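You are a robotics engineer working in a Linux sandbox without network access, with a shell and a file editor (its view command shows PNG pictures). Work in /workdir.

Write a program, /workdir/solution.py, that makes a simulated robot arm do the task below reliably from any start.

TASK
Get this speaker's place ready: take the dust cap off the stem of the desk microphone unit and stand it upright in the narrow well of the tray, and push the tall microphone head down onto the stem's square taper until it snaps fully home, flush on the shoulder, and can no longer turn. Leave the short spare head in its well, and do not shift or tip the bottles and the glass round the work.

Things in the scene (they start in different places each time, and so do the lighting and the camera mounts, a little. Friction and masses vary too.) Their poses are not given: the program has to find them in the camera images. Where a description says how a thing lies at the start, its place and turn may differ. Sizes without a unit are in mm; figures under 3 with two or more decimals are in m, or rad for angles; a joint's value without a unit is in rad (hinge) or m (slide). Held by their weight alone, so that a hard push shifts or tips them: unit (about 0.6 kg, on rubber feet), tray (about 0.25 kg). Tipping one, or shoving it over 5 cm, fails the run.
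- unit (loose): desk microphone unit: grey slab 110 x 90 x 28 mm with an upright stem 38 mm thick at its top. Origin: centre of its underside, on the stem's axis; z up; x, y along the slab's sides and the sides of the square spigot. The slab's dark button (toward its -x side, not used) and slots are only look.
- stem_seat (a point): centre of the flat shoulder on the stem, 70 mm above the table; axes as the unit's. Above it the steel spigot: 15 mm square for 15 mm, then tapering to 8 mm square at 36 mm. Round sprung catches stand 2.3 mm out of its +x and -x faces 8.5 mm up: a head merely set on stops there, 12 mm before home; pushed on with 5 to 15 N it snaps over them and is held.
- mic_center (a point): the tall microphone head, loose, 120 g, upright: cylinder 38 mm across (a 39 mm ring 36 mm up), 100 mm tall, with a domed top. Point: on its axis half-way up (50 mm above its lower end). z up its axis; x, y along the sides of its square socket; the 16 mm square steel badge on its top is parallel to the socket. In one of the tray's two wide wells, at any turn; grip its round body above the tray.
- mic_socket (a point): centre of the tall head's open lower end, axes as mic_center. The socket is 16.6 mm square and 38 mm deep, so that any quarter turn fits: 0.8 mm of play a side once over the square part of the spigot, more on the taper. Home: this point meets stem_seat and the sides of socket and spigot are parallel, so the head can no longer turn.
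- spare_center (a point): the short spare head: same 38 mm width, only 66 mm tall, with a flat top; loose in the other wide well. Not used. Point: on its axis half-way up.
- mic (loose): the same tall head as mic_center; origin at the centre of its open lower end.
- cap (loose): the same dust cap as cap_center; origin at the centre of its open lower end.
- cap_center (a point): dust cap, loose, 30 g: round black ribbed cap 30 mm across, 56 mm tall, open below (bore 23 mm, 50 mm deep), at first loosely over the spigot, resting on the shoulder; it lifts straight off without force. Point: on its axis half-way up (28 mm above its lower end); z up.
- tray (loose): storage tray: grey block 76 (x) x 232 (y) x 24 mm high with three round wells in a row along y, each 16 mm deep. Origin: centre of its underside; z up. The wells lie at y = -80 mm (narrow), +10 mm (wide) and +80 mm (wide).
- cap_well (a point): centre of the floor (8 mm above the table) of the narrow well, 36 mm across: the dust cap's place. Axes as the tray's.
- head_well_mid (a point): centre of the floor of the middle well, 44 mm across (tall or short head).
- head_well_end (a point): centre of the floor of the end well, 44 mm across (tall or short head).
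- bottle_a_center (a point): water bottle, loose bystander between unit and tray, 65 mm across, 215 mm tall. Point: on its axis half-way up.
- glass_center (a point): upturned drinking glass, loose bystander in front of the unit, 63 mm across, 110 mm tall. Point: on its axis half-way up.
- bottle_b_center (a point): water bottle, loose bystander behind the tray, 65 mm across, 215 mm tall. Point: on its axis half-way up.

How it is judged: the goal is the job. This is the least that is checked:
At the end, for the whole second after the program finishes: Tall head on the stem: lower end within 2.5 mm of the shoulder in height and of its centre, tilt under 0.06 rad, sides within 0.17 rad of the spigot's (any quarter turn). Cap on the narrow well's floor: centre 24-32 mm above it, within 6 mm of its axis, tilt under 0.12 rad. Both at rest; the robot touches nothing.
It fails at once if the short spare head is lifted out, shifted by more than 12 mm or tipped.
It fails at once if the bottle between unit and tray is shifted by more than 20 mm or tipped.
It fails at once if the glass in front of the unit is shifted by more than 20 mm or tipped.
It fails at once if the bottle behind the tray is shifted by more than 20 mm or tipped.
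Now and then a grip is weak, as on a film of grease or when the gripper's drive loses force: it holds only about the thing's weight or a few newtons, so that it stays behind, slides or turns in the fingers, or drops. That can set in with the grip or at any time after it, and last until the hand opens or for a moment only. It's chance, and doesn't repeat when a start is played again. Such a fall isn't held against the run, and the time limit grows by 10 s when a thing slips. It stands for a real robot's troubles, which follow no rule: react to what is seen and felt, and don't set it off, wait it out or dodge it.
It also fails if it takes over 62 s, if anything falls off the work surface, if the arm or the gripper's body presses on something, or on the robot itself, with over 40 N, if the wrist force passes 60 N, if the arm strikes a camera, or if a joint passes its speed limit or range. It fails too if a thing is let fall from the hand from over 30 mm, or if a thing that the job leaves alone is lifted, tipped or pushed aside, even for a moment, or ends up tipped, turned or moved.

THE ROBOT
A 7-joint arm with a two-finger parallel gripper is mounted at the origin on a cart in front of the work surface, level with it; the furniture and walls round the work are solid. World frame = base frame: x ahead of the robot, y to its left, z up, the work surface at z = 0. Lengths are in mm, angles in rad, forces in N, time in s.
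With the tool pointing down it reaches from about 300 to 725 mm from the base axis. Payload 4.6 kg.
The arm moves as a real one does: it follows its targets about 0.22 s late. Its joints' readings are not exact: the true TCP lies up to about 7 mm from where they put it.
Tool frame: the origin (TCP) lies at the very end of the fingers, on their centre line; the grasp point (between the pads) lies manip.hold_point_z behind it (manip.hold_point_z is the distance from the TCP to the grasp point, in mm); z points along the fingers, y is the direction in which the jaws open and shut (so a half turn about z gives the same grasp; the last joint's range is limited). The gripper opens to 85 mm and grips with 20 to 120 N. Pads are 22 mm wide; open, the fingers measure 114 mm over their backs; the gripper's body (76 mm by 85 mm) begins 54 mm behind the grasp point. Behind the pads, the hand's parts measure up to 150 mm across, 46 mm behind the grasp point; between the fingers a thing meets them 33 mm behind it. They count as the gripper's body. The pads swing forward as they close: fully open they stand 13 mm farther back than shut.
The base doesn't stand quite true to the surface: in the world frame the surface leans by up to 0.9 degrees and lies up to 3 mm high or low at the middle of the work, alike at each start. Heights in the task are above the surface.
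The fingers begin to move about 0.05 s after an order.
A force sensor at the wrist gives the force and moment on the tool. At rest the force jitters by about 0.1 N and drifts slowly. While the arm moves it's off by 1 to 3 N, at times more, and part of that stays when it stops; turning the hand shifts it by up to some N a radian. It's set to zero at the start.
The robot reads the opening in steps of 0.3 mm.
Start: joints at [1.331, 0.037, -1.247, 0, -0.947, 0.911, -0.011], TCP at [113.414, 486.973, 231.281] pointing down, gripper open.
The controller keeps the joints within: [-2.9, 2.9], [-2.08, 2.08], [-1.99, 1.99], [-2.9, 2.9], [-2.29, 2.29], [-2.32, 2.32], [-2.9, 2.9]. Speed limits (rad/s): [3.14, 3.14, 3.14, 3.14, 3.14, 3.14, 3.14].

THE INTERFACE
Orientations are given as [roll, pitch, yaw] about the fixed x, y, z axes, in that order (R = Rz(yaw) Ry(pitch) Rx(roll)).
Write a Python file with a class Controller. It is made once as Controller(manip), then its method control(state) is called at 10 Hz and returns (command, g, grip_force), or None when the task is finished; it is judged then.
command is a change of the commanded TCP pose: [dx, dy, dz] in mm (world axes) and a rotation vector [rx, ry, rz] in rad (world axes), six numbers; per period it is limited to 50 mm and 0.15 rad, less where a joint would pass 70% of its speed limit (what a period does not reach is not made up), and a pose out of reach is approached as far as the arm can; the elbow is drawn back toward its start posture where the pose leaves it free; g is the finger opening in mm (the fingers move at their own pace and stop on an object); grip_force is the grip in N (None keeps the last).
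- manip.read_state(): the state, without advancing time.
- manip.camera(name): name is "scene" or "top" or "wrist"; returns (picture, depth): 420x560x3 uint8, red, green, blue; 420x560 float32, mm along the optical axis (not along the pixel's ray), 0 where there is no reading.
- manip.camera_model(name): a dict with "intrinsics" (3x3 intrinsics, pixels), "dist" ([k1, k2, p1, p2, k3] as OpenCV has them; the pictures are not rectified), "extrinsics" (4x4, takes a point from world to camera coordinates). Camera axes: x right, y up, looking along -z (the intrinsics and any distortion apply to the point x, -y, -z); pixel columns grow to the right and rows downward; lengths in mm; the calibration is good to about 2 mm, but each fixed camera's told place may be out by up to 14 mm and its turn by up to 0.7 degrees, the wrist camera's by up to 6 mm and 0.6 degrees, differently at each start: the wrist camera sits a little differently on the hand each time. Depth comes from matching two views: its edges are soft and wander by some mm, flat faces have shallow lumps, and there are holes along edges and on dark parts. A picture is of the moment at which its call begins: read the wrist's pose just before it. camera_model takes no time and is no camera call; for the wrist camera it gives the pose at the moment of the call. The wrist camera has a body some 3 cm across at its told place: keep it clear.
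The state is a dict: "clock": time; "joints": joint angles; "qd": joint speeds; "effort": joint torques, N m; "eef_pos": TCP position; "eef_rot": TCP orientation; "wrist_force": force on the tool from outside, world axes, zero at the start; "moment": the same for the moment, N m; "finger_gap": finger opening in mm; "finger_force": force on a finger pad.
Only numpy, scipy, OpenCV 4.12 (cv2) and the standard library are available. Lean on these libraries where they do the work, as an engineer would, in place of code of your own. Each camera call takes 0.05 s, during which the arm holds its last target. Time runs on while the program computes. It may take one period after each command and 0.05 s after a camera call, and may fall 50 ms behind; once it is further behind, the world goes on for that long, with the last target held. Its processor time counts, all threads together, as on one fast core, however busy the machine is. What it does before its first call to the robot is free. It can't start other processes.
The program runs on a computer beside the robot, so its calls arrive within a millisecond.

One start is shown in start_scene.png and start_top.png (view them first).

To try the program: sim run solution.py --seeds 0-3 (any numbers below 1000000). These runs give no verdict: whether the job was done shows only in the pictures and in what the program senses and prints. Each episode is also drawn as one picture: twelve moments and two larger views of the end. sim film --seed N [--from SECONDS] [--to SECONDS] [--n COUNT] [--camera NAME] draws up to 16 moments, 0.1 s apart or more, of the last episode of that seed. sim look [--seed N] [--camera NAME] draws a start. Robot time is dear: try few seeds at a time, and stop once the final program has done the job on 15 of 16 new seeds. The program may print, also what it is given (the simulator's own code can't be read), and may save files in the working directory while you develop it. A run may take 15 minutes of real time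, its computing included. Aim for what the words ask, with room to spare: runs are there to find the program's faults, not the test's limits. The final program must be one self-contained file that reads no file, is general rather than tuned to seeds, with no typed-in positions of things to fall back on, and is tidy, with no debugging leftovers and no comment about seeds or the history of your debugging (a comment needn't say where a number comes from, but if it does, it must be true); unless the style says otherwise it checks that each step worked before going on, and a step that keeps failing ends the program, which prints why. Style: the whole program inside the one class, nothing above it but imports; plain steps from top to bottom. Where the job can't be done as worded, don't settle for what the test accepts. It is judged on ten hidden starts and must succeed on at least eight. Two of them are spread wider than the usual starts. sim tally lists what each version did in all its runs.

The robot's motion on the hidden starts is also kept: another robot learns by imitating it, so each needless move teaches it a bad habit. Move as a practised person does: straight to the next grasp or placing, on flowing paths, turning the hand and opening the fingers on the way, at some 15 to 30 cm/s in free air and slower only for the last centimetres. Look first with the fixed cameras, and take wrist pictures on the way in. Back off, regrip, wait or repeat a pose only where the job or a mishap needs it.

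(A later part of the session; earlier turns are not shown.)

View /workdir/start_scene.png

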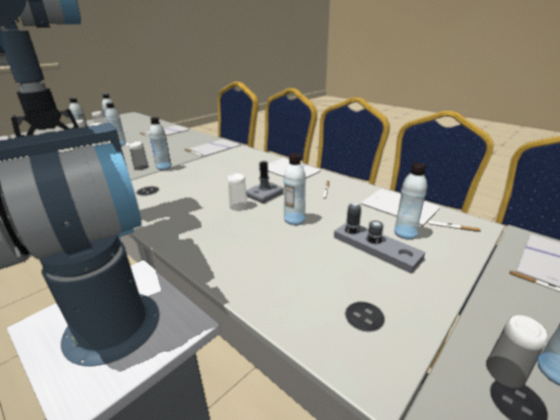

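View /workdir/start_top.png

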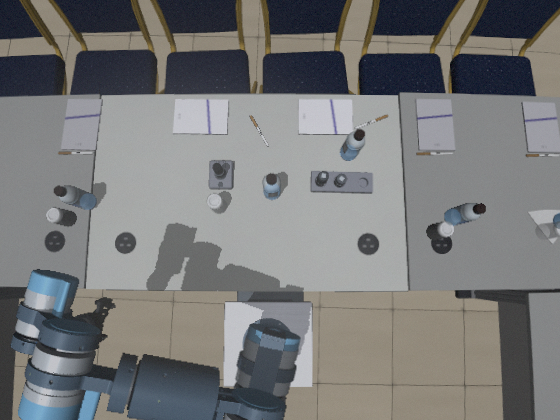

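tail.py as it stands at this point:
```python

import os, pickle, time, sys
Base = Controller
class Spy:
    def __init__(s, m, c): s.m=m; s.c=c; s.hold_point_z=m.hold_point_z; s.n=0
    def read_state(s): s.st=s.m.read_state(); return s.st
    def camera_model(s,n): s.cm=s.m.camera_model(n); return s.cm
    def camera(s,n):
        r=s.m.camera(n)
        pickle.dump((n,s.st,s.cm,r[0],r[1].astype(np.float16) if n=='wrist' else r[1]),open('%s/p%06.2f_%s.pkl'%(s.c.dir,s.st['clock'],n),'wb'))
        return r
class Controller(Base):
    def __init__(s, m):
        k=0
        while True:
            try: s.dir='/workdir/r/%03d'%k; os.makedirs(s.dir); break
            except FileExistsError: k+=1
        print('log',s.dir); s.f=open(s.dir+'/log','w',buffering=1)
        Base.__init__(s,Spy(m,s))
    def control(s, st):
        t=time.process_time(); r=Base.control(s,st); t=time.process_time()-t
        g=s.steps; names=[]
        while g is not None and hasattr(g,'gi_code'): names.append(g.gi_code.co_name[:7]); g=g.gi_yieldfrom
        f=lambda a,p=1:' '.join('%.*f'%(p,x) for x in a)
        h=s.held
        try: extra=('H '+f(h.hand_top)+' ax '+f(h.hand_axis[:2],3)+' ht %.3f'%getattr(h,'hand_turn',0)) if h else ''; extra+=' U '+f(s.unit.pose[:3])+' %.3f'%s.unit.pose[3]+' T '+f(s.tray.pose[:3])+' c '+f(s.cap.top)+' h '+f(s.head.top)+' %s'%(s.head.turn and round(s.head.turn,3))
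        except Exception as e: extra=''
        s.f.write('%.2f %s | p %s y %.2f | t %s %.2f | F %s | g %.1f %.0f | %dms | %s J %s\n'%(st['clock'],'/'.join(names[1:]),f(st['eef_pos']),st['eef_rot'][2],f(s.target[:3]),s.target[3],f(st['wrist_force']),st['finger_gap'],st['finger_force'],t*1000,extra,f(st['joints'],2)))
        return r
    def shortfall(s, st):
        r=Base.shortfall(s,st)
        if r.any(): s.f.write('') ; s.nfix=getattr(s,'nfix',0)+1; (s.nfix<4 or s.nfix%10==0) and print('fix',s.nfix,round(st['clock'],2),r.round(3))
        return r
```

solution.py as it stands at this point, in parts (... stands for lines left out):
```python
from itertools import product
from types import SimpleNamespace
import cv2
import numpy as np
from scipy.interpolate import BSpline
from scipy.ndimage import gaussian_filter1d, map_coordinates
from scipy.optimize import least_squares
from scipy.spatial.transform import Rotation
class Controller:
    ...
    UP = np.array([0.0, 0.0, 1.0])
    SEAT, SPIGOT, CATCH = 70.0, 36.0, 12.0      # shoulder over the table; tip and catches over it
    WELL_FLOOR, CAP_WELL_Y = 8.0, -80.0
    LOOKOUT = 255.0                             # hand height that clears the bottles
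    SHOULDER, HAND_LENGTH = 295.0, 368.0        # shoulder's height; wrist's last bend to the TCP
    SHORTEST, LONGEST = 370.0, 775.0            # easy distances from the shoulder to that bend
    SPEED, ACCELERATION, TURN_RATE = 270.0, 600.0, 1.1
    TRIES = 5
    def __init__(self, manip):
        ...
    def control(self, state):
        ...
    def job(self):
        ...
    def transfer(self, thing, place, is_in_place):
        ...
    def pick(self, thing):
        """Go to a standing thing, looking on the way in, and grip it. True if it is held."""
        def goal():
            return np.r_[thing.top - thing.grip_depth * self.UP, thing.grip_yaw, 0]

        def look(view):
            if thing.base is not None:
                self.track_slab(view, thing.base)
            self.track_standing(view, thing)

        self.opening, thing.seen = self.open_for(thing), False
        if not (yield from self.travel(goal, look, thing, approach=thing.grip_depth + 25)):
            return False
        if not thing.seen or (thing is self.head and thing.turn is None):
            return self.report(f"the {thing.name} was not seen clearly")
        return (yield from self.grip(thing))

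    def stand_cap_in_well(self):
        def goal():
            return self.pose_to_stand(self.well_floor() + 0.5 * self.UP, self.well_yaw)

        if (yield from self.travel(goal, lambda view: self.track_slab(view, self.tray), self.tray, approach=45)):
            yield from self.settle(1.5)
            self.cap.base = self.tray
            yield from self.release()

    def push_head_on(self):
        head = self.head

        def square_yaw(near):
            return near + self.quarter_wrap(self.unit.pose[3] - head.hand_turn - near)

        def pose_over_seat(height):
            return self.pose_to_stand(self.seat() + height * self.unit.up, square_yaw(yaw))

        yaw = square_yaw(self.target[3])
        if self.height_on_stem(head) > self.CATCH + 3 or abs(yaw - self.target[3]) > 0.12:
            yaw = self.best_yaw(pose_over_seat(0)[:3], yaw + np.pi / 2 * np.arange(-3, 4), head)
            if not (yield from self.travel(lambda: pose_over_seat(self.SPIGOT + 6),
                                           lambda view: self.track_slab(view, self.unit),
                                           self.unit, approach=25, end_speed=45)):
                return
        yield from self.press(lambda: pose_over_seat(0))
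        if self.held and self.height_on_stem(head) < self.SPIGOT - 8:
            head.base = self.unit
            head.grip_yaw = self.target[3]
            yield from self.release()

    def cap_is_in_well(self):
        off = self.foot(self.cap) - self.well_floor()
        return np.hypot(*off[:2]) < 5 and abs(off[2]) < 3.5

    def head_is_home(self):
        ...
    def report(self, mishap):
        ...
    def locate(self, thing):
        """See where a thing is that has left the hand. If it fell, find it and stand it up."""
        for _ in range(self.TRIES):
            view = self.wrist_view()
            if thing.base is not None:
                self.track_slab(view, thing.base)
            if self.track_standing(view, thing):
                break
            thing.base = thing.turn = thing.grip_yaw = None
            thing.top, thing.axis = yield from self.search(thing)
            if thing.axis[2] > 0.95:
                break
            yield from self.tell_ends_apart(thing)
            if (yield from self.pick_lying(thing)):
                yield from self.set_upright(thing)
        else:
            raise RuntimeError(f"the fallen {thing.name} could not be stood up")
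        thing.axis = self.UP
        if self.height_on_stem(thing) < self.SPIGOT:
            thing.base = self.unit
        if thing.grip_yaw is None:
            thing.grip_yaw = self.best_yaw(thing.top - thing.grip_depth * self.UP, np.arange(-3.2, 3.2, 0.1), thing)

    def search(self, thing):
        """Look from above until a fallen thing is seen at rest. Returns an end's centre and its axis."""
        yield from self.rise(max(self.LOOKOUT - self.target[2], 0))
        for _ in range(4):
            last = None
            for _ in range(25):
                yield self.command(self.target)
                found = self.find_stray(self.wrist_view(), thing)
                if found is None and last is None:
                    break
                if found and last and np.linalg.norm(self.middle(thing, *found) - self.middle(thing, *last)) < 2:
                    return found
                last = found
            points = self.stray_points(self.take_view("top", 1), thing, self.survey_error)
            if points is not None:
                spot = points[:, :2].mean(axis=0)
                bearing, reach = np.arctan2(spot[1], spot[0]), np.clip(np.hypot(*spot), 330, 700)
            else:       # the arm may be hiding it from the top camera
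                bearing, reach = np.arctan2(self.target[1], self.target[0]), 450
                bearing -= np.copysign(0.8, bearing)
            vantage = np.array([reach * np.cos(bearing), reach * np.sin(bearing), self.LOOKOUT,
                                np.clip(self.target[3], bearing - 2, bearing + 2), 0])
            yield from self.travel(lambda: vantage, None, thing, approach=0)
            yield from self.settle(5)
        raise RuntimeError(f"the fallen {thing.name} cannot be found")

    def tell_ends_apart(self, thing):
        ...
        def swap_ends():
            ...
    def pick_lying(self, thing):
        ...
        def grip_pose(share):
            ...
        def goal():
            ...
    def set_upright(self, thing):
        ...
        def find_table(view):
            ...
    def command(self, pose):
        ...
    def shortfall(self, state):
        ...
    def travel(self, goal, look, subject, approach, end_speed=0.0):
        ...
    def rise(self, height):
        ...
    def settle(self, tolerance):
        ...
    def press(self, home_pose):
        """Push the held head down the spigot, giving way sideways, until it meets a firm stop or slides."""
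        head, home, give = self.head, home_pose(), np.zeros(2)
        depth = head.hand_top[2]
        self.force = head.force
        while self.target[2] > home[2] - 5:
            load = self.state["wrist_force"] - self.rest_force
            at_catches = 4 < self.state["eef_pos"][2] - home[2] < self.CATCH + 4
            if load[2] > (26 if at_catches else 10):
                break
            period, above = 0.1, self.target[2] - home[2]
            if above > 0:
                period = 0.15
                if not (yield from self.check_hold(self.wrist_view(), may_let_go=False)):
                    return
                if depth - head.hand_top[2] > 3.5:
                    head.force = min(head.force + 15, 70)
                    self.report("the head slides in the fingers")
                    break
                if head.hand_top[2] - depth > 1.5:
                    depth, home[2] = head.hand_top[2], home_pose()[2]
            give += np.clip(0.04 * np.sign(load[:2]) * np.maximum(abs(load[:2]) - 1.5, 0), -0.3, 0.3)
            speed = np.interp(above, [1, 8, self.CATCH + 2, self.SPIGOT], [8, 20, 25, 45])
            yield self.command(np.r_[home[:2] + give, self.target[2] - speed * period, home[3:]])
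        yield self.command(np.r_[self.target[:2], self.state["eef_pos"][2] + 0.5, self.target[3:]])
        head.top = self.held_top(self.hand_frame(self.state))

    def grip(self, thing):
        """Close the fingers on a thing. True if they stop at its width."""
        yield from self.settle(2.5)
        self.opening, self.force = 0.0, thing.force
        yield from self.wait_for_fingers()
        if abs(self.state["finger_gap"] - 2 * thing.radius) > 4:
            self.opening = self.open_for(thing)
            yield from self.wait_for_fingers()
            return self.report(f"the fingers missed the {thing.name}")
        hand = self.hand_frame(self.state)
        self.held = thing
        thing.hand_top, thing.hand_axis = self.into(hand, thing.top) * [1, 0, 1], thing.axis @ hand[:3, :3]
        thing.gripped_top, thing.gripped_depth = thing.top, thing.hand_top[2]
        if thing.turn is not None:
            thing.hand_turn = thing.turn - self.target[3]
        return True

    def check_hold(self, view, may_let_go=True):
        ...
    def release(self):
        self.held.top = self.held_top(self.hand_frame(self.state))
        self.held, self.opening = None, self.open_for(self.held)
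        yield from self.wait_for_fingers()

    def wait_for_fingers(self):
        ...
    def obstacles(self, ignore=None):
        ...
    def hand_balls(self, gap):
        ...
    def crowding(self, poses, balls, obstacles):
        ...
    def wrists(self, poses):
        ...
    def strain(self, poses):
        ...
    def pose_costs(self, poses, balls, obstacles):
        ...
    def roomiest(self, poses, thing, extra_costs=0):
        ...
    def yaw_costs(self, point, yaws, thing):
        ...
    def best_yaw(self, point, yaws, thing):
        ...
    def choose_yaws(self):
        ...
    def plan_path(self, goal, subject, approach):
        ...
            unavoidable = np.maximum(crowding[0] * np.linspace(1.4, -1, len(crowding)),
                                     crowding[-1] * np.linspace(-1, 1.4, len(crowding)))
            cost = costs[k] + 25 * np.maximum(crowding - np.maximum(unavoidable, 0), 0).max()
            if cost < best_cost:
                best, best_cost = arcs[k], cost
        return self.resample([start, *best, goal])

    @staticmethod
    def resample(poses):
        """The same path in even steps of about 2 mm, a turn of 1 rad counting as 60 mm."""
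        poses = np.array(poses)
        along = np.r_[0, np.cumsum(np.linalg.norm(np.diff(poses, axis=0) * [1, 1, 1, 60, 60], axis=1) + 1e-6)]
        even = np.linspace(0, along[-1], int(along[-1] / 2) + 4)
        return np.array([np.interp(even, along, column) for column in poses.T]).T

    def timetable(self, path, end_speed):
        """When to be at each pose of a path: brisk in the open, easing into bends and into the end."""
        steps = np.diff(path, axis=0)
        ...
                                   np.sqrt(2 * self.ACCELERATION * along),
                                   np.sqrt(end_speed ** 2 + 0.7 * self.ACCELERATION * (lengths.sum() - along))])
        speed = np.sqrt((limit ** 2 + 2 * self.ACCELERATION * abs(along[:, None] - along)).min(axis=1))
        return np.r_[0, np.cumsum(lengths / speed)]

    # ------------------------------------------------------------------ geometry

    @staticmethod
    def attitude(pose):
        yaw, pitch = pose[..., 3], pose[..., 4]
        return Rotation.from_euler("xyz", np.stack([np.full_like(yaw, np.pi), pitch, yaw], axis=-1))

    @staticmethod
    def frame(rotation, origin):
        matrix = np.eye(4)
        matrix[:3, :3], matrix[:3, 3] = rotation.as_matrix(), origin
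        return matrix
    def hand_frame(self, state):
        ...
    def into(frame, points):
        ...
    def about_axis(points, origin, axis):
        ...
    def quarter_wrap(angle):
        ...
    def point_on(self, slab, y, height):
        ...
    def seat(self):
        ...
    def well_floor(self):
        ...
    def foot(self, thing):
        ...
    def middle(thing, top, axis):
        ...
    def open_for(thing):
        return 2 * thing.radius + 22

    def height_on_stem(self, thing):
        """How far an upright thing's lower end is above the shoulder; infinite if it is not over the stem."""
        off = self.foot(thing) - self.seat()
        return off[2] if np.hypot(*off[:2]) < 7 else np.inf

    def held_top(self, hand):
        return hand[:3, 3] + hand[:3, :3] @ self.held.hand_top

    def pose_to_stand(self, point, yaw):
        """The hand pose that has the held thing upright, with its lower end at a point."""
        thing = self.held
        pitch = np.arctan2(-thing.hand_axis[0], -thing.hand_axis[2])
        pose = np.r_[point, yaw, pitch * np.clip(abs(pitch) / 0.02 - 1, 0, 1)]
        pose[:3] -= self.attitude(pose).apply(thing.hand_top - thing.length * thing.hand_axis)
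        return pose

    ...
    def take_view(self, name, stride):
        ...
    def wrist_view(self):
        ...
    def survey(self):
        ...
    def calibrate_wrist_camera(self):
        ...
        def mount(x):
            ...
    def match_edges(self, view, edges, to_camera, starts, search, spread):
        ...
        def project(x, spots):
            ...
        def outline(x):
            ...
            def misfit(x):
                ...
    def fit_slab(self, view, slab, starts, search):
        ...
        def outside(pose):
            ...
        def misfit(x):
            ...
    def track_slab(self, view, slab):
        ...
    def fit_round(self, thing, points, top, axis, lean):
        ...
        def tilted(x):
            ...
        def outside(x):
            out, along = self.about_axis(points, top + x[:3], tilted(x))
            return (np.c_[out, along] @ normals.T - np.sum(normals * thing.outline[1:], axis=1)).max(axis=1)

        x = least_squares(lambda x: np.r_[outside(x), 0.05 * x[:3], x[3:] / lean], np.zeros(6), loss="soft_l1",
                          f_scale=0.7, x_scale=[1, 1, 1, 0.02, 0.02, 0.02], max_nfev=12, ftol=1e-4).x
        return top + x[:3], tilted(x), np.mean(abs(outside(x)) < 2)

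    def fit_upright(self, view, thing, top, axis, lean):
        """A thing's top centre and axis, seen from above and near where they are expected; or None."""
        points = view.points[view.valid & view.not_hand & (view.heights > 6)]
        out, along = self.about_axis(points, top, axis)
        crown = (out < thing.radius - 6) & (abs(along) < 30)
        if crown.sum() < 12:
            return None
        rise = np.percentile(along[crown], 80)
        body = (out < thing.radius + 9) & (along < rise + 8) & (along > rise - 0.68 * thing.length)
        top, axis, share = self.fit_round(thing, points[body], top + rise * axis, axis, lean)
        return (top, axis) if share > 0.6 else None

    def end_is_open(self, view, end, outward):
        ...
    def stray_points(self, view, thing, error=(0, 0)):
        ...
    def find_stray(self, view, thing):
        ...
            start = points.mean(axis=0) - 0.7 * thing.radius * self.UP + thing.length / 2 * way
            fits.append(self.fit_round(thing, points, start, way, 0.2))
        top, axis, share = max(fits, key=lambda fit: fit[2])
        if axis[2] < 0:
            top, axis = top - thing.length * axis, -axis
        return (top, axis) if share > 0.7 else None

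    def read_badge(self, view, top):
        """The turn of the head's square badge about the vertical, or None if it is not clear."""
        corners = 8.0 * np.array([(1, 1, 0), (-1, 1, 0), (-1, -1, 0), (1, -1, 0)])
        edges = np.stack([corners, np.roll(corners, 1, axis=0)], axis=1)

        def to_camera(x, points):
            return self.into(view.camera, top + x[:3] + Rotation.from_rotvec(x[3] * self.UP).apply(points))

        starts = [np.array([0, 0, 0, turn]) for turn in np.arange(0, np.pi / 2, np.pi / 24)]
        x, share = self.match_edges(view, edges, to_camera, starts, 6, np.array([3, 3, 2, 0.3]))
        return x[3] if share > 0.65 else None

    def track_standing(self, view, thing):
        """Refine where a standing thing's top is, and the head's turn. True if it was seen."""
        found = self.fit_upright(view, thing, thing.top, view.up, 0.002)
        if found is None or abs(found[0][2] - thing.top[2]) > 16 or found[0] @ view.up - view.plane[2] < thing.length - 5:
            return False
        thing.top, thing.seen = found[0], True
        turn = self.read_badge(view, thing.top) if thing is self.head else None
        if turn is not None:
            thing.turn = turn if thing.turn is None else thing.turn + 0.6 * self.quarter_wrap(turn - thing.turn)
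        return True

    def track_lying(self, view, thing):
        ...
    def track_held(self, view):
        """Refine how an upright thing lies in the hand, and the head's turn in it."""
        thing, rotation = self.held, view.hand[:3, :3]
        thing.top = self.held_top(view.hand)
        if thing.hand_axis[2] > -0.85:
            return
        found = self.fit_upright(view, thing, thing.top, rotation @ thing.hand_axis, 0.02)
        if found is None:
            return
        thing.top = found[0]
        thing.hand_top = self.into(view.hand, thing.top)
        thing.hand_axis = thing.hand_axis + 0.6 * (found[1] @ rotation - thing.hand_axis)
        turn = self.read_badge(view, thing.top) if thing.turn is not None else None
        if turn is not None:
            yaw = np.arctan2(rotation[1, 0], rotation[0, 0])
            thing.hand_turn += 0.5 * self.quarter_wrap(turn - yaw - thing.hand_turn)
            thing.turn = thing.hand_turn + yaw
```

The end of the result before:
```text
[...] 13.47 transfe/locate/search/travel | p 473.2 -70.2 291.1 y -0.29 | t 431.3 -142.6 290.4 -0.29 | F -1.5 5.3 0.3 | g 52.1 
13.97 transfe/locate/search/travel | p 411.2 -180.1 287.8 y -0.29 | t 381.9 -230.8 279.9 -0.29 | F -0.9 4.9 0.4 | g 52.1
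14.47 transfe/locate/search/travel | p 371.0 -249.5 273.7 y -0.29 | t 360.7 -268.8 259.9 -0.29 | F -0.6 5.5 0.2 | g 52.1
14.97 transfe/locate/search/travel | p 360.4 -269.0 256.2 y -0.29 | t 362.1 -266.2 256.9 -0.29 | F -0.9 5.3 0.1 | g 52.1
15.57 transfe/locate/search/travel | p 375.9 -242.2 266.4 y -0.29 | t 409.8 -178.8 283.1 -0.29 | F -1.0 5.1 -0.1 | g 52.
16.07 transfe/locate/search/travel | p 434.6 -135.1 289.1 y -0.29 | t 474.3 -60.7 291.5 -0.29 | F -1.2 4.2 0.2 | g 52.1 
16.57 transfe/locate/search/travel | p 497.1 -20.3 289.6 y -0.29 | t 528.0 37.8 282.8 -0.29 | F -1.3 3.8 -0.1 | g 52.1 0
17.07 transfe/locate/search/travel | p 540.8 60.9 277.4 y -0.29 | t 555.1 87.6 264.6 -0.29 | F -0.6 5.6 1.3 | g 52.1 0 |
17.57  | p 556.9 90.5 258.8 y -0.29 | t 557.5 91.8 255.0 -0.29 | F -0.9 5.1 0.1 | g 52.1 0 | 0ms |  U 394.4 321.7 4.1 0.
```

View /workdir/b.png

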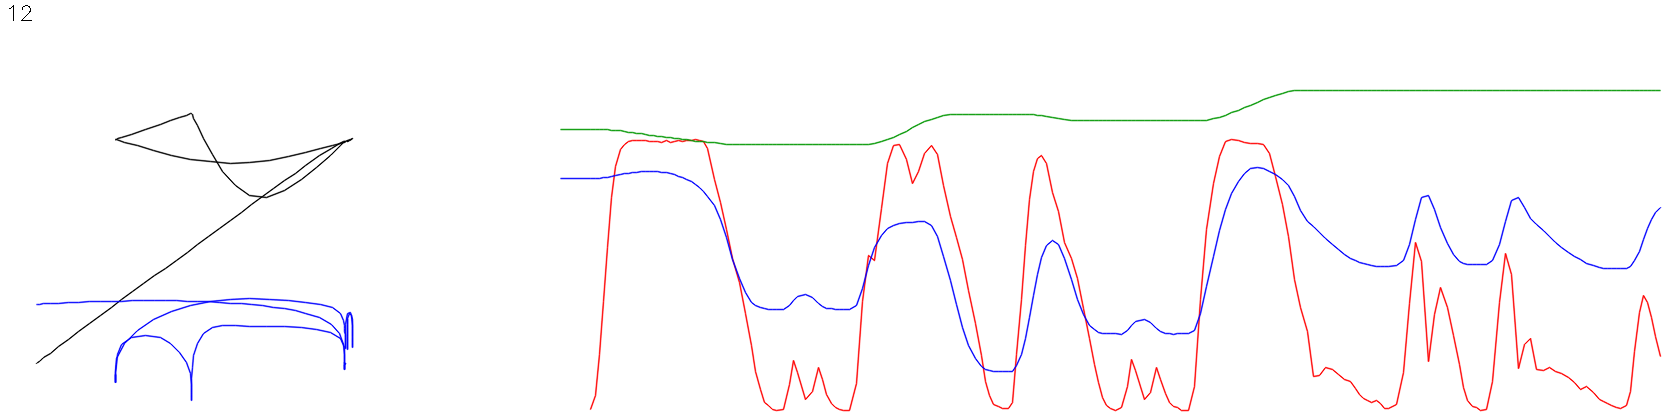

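```bash
cd /workdir; python3 - <<'E'
s=open('solution.py').read()
def rep(a,b):
    global s
    assert s.count(a)==1,a
    s=s.replace(a,b)
def between(a,b,new):
    global s
    i=s.index(a);j=s.index(b,i) if b else len(s)
    s=s[:i]+new+s[j:]
between("        def goal():\n            return np.r_[thing.top - thing.grip_depth","        if not (yield from self.travel(goal, look, thing, approach=thing.grip",'''        def lean_along_jaws():
            """The closing jaws right a leaning thing about its foot, so they are centred on that."""
            jaws = np.array([np.sin(thing.grip_yaw), -np.cos(thing.grip_yaw), 0])
            lean = thing.axis @ jaws
            return thing.length * lean * np.clip(abs(lean) / 0.04 - 1, 0, 1) * jaws

        def goal():
            return np.r_[thing.top - lean_along_jaws() - thing.grip_depth * self.UP, thing.grip_yaw, 0]

        def look(view):
            if thing.base is not None:
                self.track_slab(view, thing.base)
            self.track_standing(view, thing)
            self.opening = max(self.opening, min(self.open_for(thing) + 2 * np.linalg.norm(lean_along_jaws()), 85))

        self.opening, thing.seen = self.open_for(thing), False
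''')
rep("        return np.hypot(*off[:2]) < 5 and abs(off[2]) < 3.5","        return np.hypot(*off[:2]) < 5 and abs(off[2]) < 3.5 and self.cap.axis[2] > np.cos(0.1)")
rep("        thing.axis = self.UP\n        if self.height_on_stem","        if self.height_on_stem")
between("    def foot(","    @staticmethod\n    def middle",'''    @staticmethod
    def foot(thing):
        return thing.top - thing.length * thing.axis

''')
between("    def held_top(","    def pose_to_stand",'''    def carry_along(self, hand):
        """Put the held thing where the hand has it."""
        thing = self.held
        thing.top, thing.axis = hand[:3, 3] + hand[:3, :3] @ thing.hand_top, hand[:3, :3] @ thing.hand_axis

''')
rep("head.top = self.held_top(self.hand_frame(self.state))","self.carry_along(self.hand_frame(self.state))")
rep("self.held.top = self.held_top(self.hand_frame(self.state))","self.carry_along(self.hand_frame(self.state))")
rep("        thing.top = self.held_top(view.hand)\n","        self.carry_along(view.hand)\n")
rep("found = self.fit_upright(view, thing, thing.top, rotation @ thing.hand_axis, 0.02)","found = self.fit_upright(view, thing, thing.axis)")
rep("found = self.fit_upright(view, thing, thing.top, view.up, 0.002)","found = self.fit_upright(view, thing, view.up)")
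rep('''    def fit_upright(self, view, thing, top, axis, lean):
        """A thing's top centre and axis, seen from above and near where they are expected; or None."""
''','''    def fit_upright(self, view, thing, axis):
        """A thing's top centre and axis, seen from above and near where they are expected; or None."""
''')
rep('''        out, along = self.about_axis(points, top, axis)
        crown =''','''        out, along = self.about_axis(points, thing.top, axis)
        crown =''')
rep("points[body], top + rise * axis, axis, lean)","points[body], thing.top + rise * axis, axis, 0.02)")
rep("thing.top, thing.seen = found[0], True","(thing.top, thing.axis), thing.seen = found, True")
rep('''        thing.top = found[0]
        thing.hand_top = self.into(view.hand, thing.top)
        thing.hand_axis = thing.hand_axis + 0.6 * (found[1] @ rotation - thing.hand_axis)
''','''        thing.hand_top = self.into(view.hand, found[0])
        thing.hand_axis = thing.hand_axis + 0.6 * (found[1] @ rotation - thing.hand_axis)
        self.carry_along(view.hand)
''')
s=s.replace("self.read_badge(view, thing.top)","self.read_badge(view)")
rep('def read_badge(self, view, top):','def read_badge(self, view):')
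rep('''
        def to_camera(x, points):
            return self.into(view.camera, top + x[:3] + Rotation.from_rotvec(x[3] * self.UP).apply(points))
''','''        lean = Rotation.from_rotvec(np.cross(self.UP, self.head.axis)).as_matrix()

        def to_camera(x, points):
            turned = points @ (lean @ cv2.Rodrigues(x[3] * self.UP)[0]).T
            return self.into(view.camera, self.head.top + x[:3] + turned)
''')
rep("The turn of the head's square badge about the vertical,","The turn of the head's square badge about its axis,")
rep('''        for _ in range(4):
            last = None''','''        points = None
        for _ in range(3):
            last = None''')
rep('''                last = found
''','''                last = found
            if points is not None:
                raise RuntimeError(f"the fallen {thing.name} is upside down, or too hemmed in to be made out")
''')
rep("thing.gripped_top, thing.gripped_depth = thing.top, thing.hand_top[2]","thing.gripped_top, thing.gripped_depth = thing.top, thing.hand_top[2]")
open('solution.py','w').write(s)
E
sed -i 's/^        r=Base.shortfall(s,st)/        r=Base.shortfall(s,st)/' tail.py; cat >> tail.py <<'E'
    def cap_is_in_well(s): print('cap',(s.foot(s.cap)-s.well_floor()).round(1),s.cap.axis.round(3)); return Base.cap_is_in_well(s)
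    def head_is_home(s): print('head',(s.foot(s.head)-s.seat()).round(1),s.head.axis.round(3),s.head.turn and round(s.quarter_wrap(s.head.turn-s.unit.pose[3]),3)); return Base.head_is_home(s)
E
cat solution.py tail.py inj2.py > dbg.py; sim run dbg.py --seeds 10; ./go 11-14
```

```text
seed 10: ran (27.03 s, 0.53 s of it while the program computed)
  peaks (forces smoothed over 0.04 s; joint_speed as a share of its limit): {'wrist_N': 29.04, 'joint_speed': 0.25}
  printed:
    log /workdir/r/014
    4.3 s: the grip on the cap is weak
    cap [ 54.3 602.2  65.3] [-0.006 -0.007  1.   ]
    4.6 s: the cap is not in its place yet
    cap [ 0.6 -0.3  0.9] [0.    0.006 1.   ]
    13.1 s: the grip on the head is weak
    head [-102.1 -450.1  -60.5] [-0.002  0.007  1.   ] -0.436
    13.4 s: the head is not in its place yet
    head [ 0.5 -0.4  8.4] [-0.016  0.051  0.999] -0.012
    19.5 s: the head is not in its place yet
    fix 1 20.98 [ 2.214 -1.175  1.288  0.003 -0.003 -0.   ]
    fix 2 21.33 [-1.426e+00  9.860e-01 -1.088e+00 -1.000e-03  2.000e-03 -0.000e+00]
    head [ 1.1 -0.7  0.4] [-0.006 -0.007  1.   ] 0.003
    Done: the cap stands in its well and the head is home.
seed 10 drawn, picture: /workdir/pics/film_27_10.png
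1 run
seed 11: ran (17.8 s, 0.2 s of it while the program computed)
  peaks (forces smoothed over 0.04 s; joint_speed as a share of its limit): {'wrist_N': 22.09, 'joint_speed': 0.41}
  printed:
    log /workdir/r/016
    cap [0.1 0.4 0.9] [0. 0. 1.]
    head [-0.3 -0.6  1.2] [-0.002  0.013  1.   ] 0.005
    Done: the cap stands in its well and the head is home.
seed 12: ran (17.22 s, 0.12 s of it while the program computed)
  peaks (forces smoothed over 0.04 s; joint_speed as a share of its limit): {'wrist_N': 26.36, 'joint_speed': 0.28}
  printed:
    log /workdir/r/018
    cap [-0.1  0.1  0.2] [-0.002  0.004  1.   ]
    head [-1.   0.1  0.8] [-0.008  0.006  1.   ] 0.0
    Done: the cap stands in its well and the head is home.
seed 13: ran (18.58 s, 0.43 s of it while the program computed)
  peaks (forces smoothed over 0.04 s; joint_speed as a share of its limit): {'wrist_N': 31.73, 'joint_speed': 0.28}
  printed:
    log /workdir/r/017
    cap [ 0.6  0.7 -0.5] [-0.018 -0.01   1.   ]
    head [ 0.4 -0.6  0.6] [-0.008  0.001  1.   ] -0.081
    Done: the cap stands in its well and the head is home.
seed 14: ran (19.24 s, 0.39 s of it while the program computed)
  peaks (forces smoothed over 0.04 s; joint_speed as a share of its limit): {'wrist_N': 29.27, 'joint_speed': 0.33}
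  printed:
    log /workdir/r/015
    cap [-0.  -0.1 -0.2] [0.014 0.004 1.   ]
    head [ 0.4 -0.7 -0.4] [-0.011  0.013  1.   ] 0.011
    Done: the cap stands in its well and the head is home.
seed 11 drawn, picture: /workdir/pics/film_31_11.png
seed 12 drawn, picture: /workdir/pics/film_31_12.png
seed 13 drawn, picture: /workdir/pics/film_31_13.png
seed 14 drawn, picture: /workdir/pics/film_31_14.png
4 run
```

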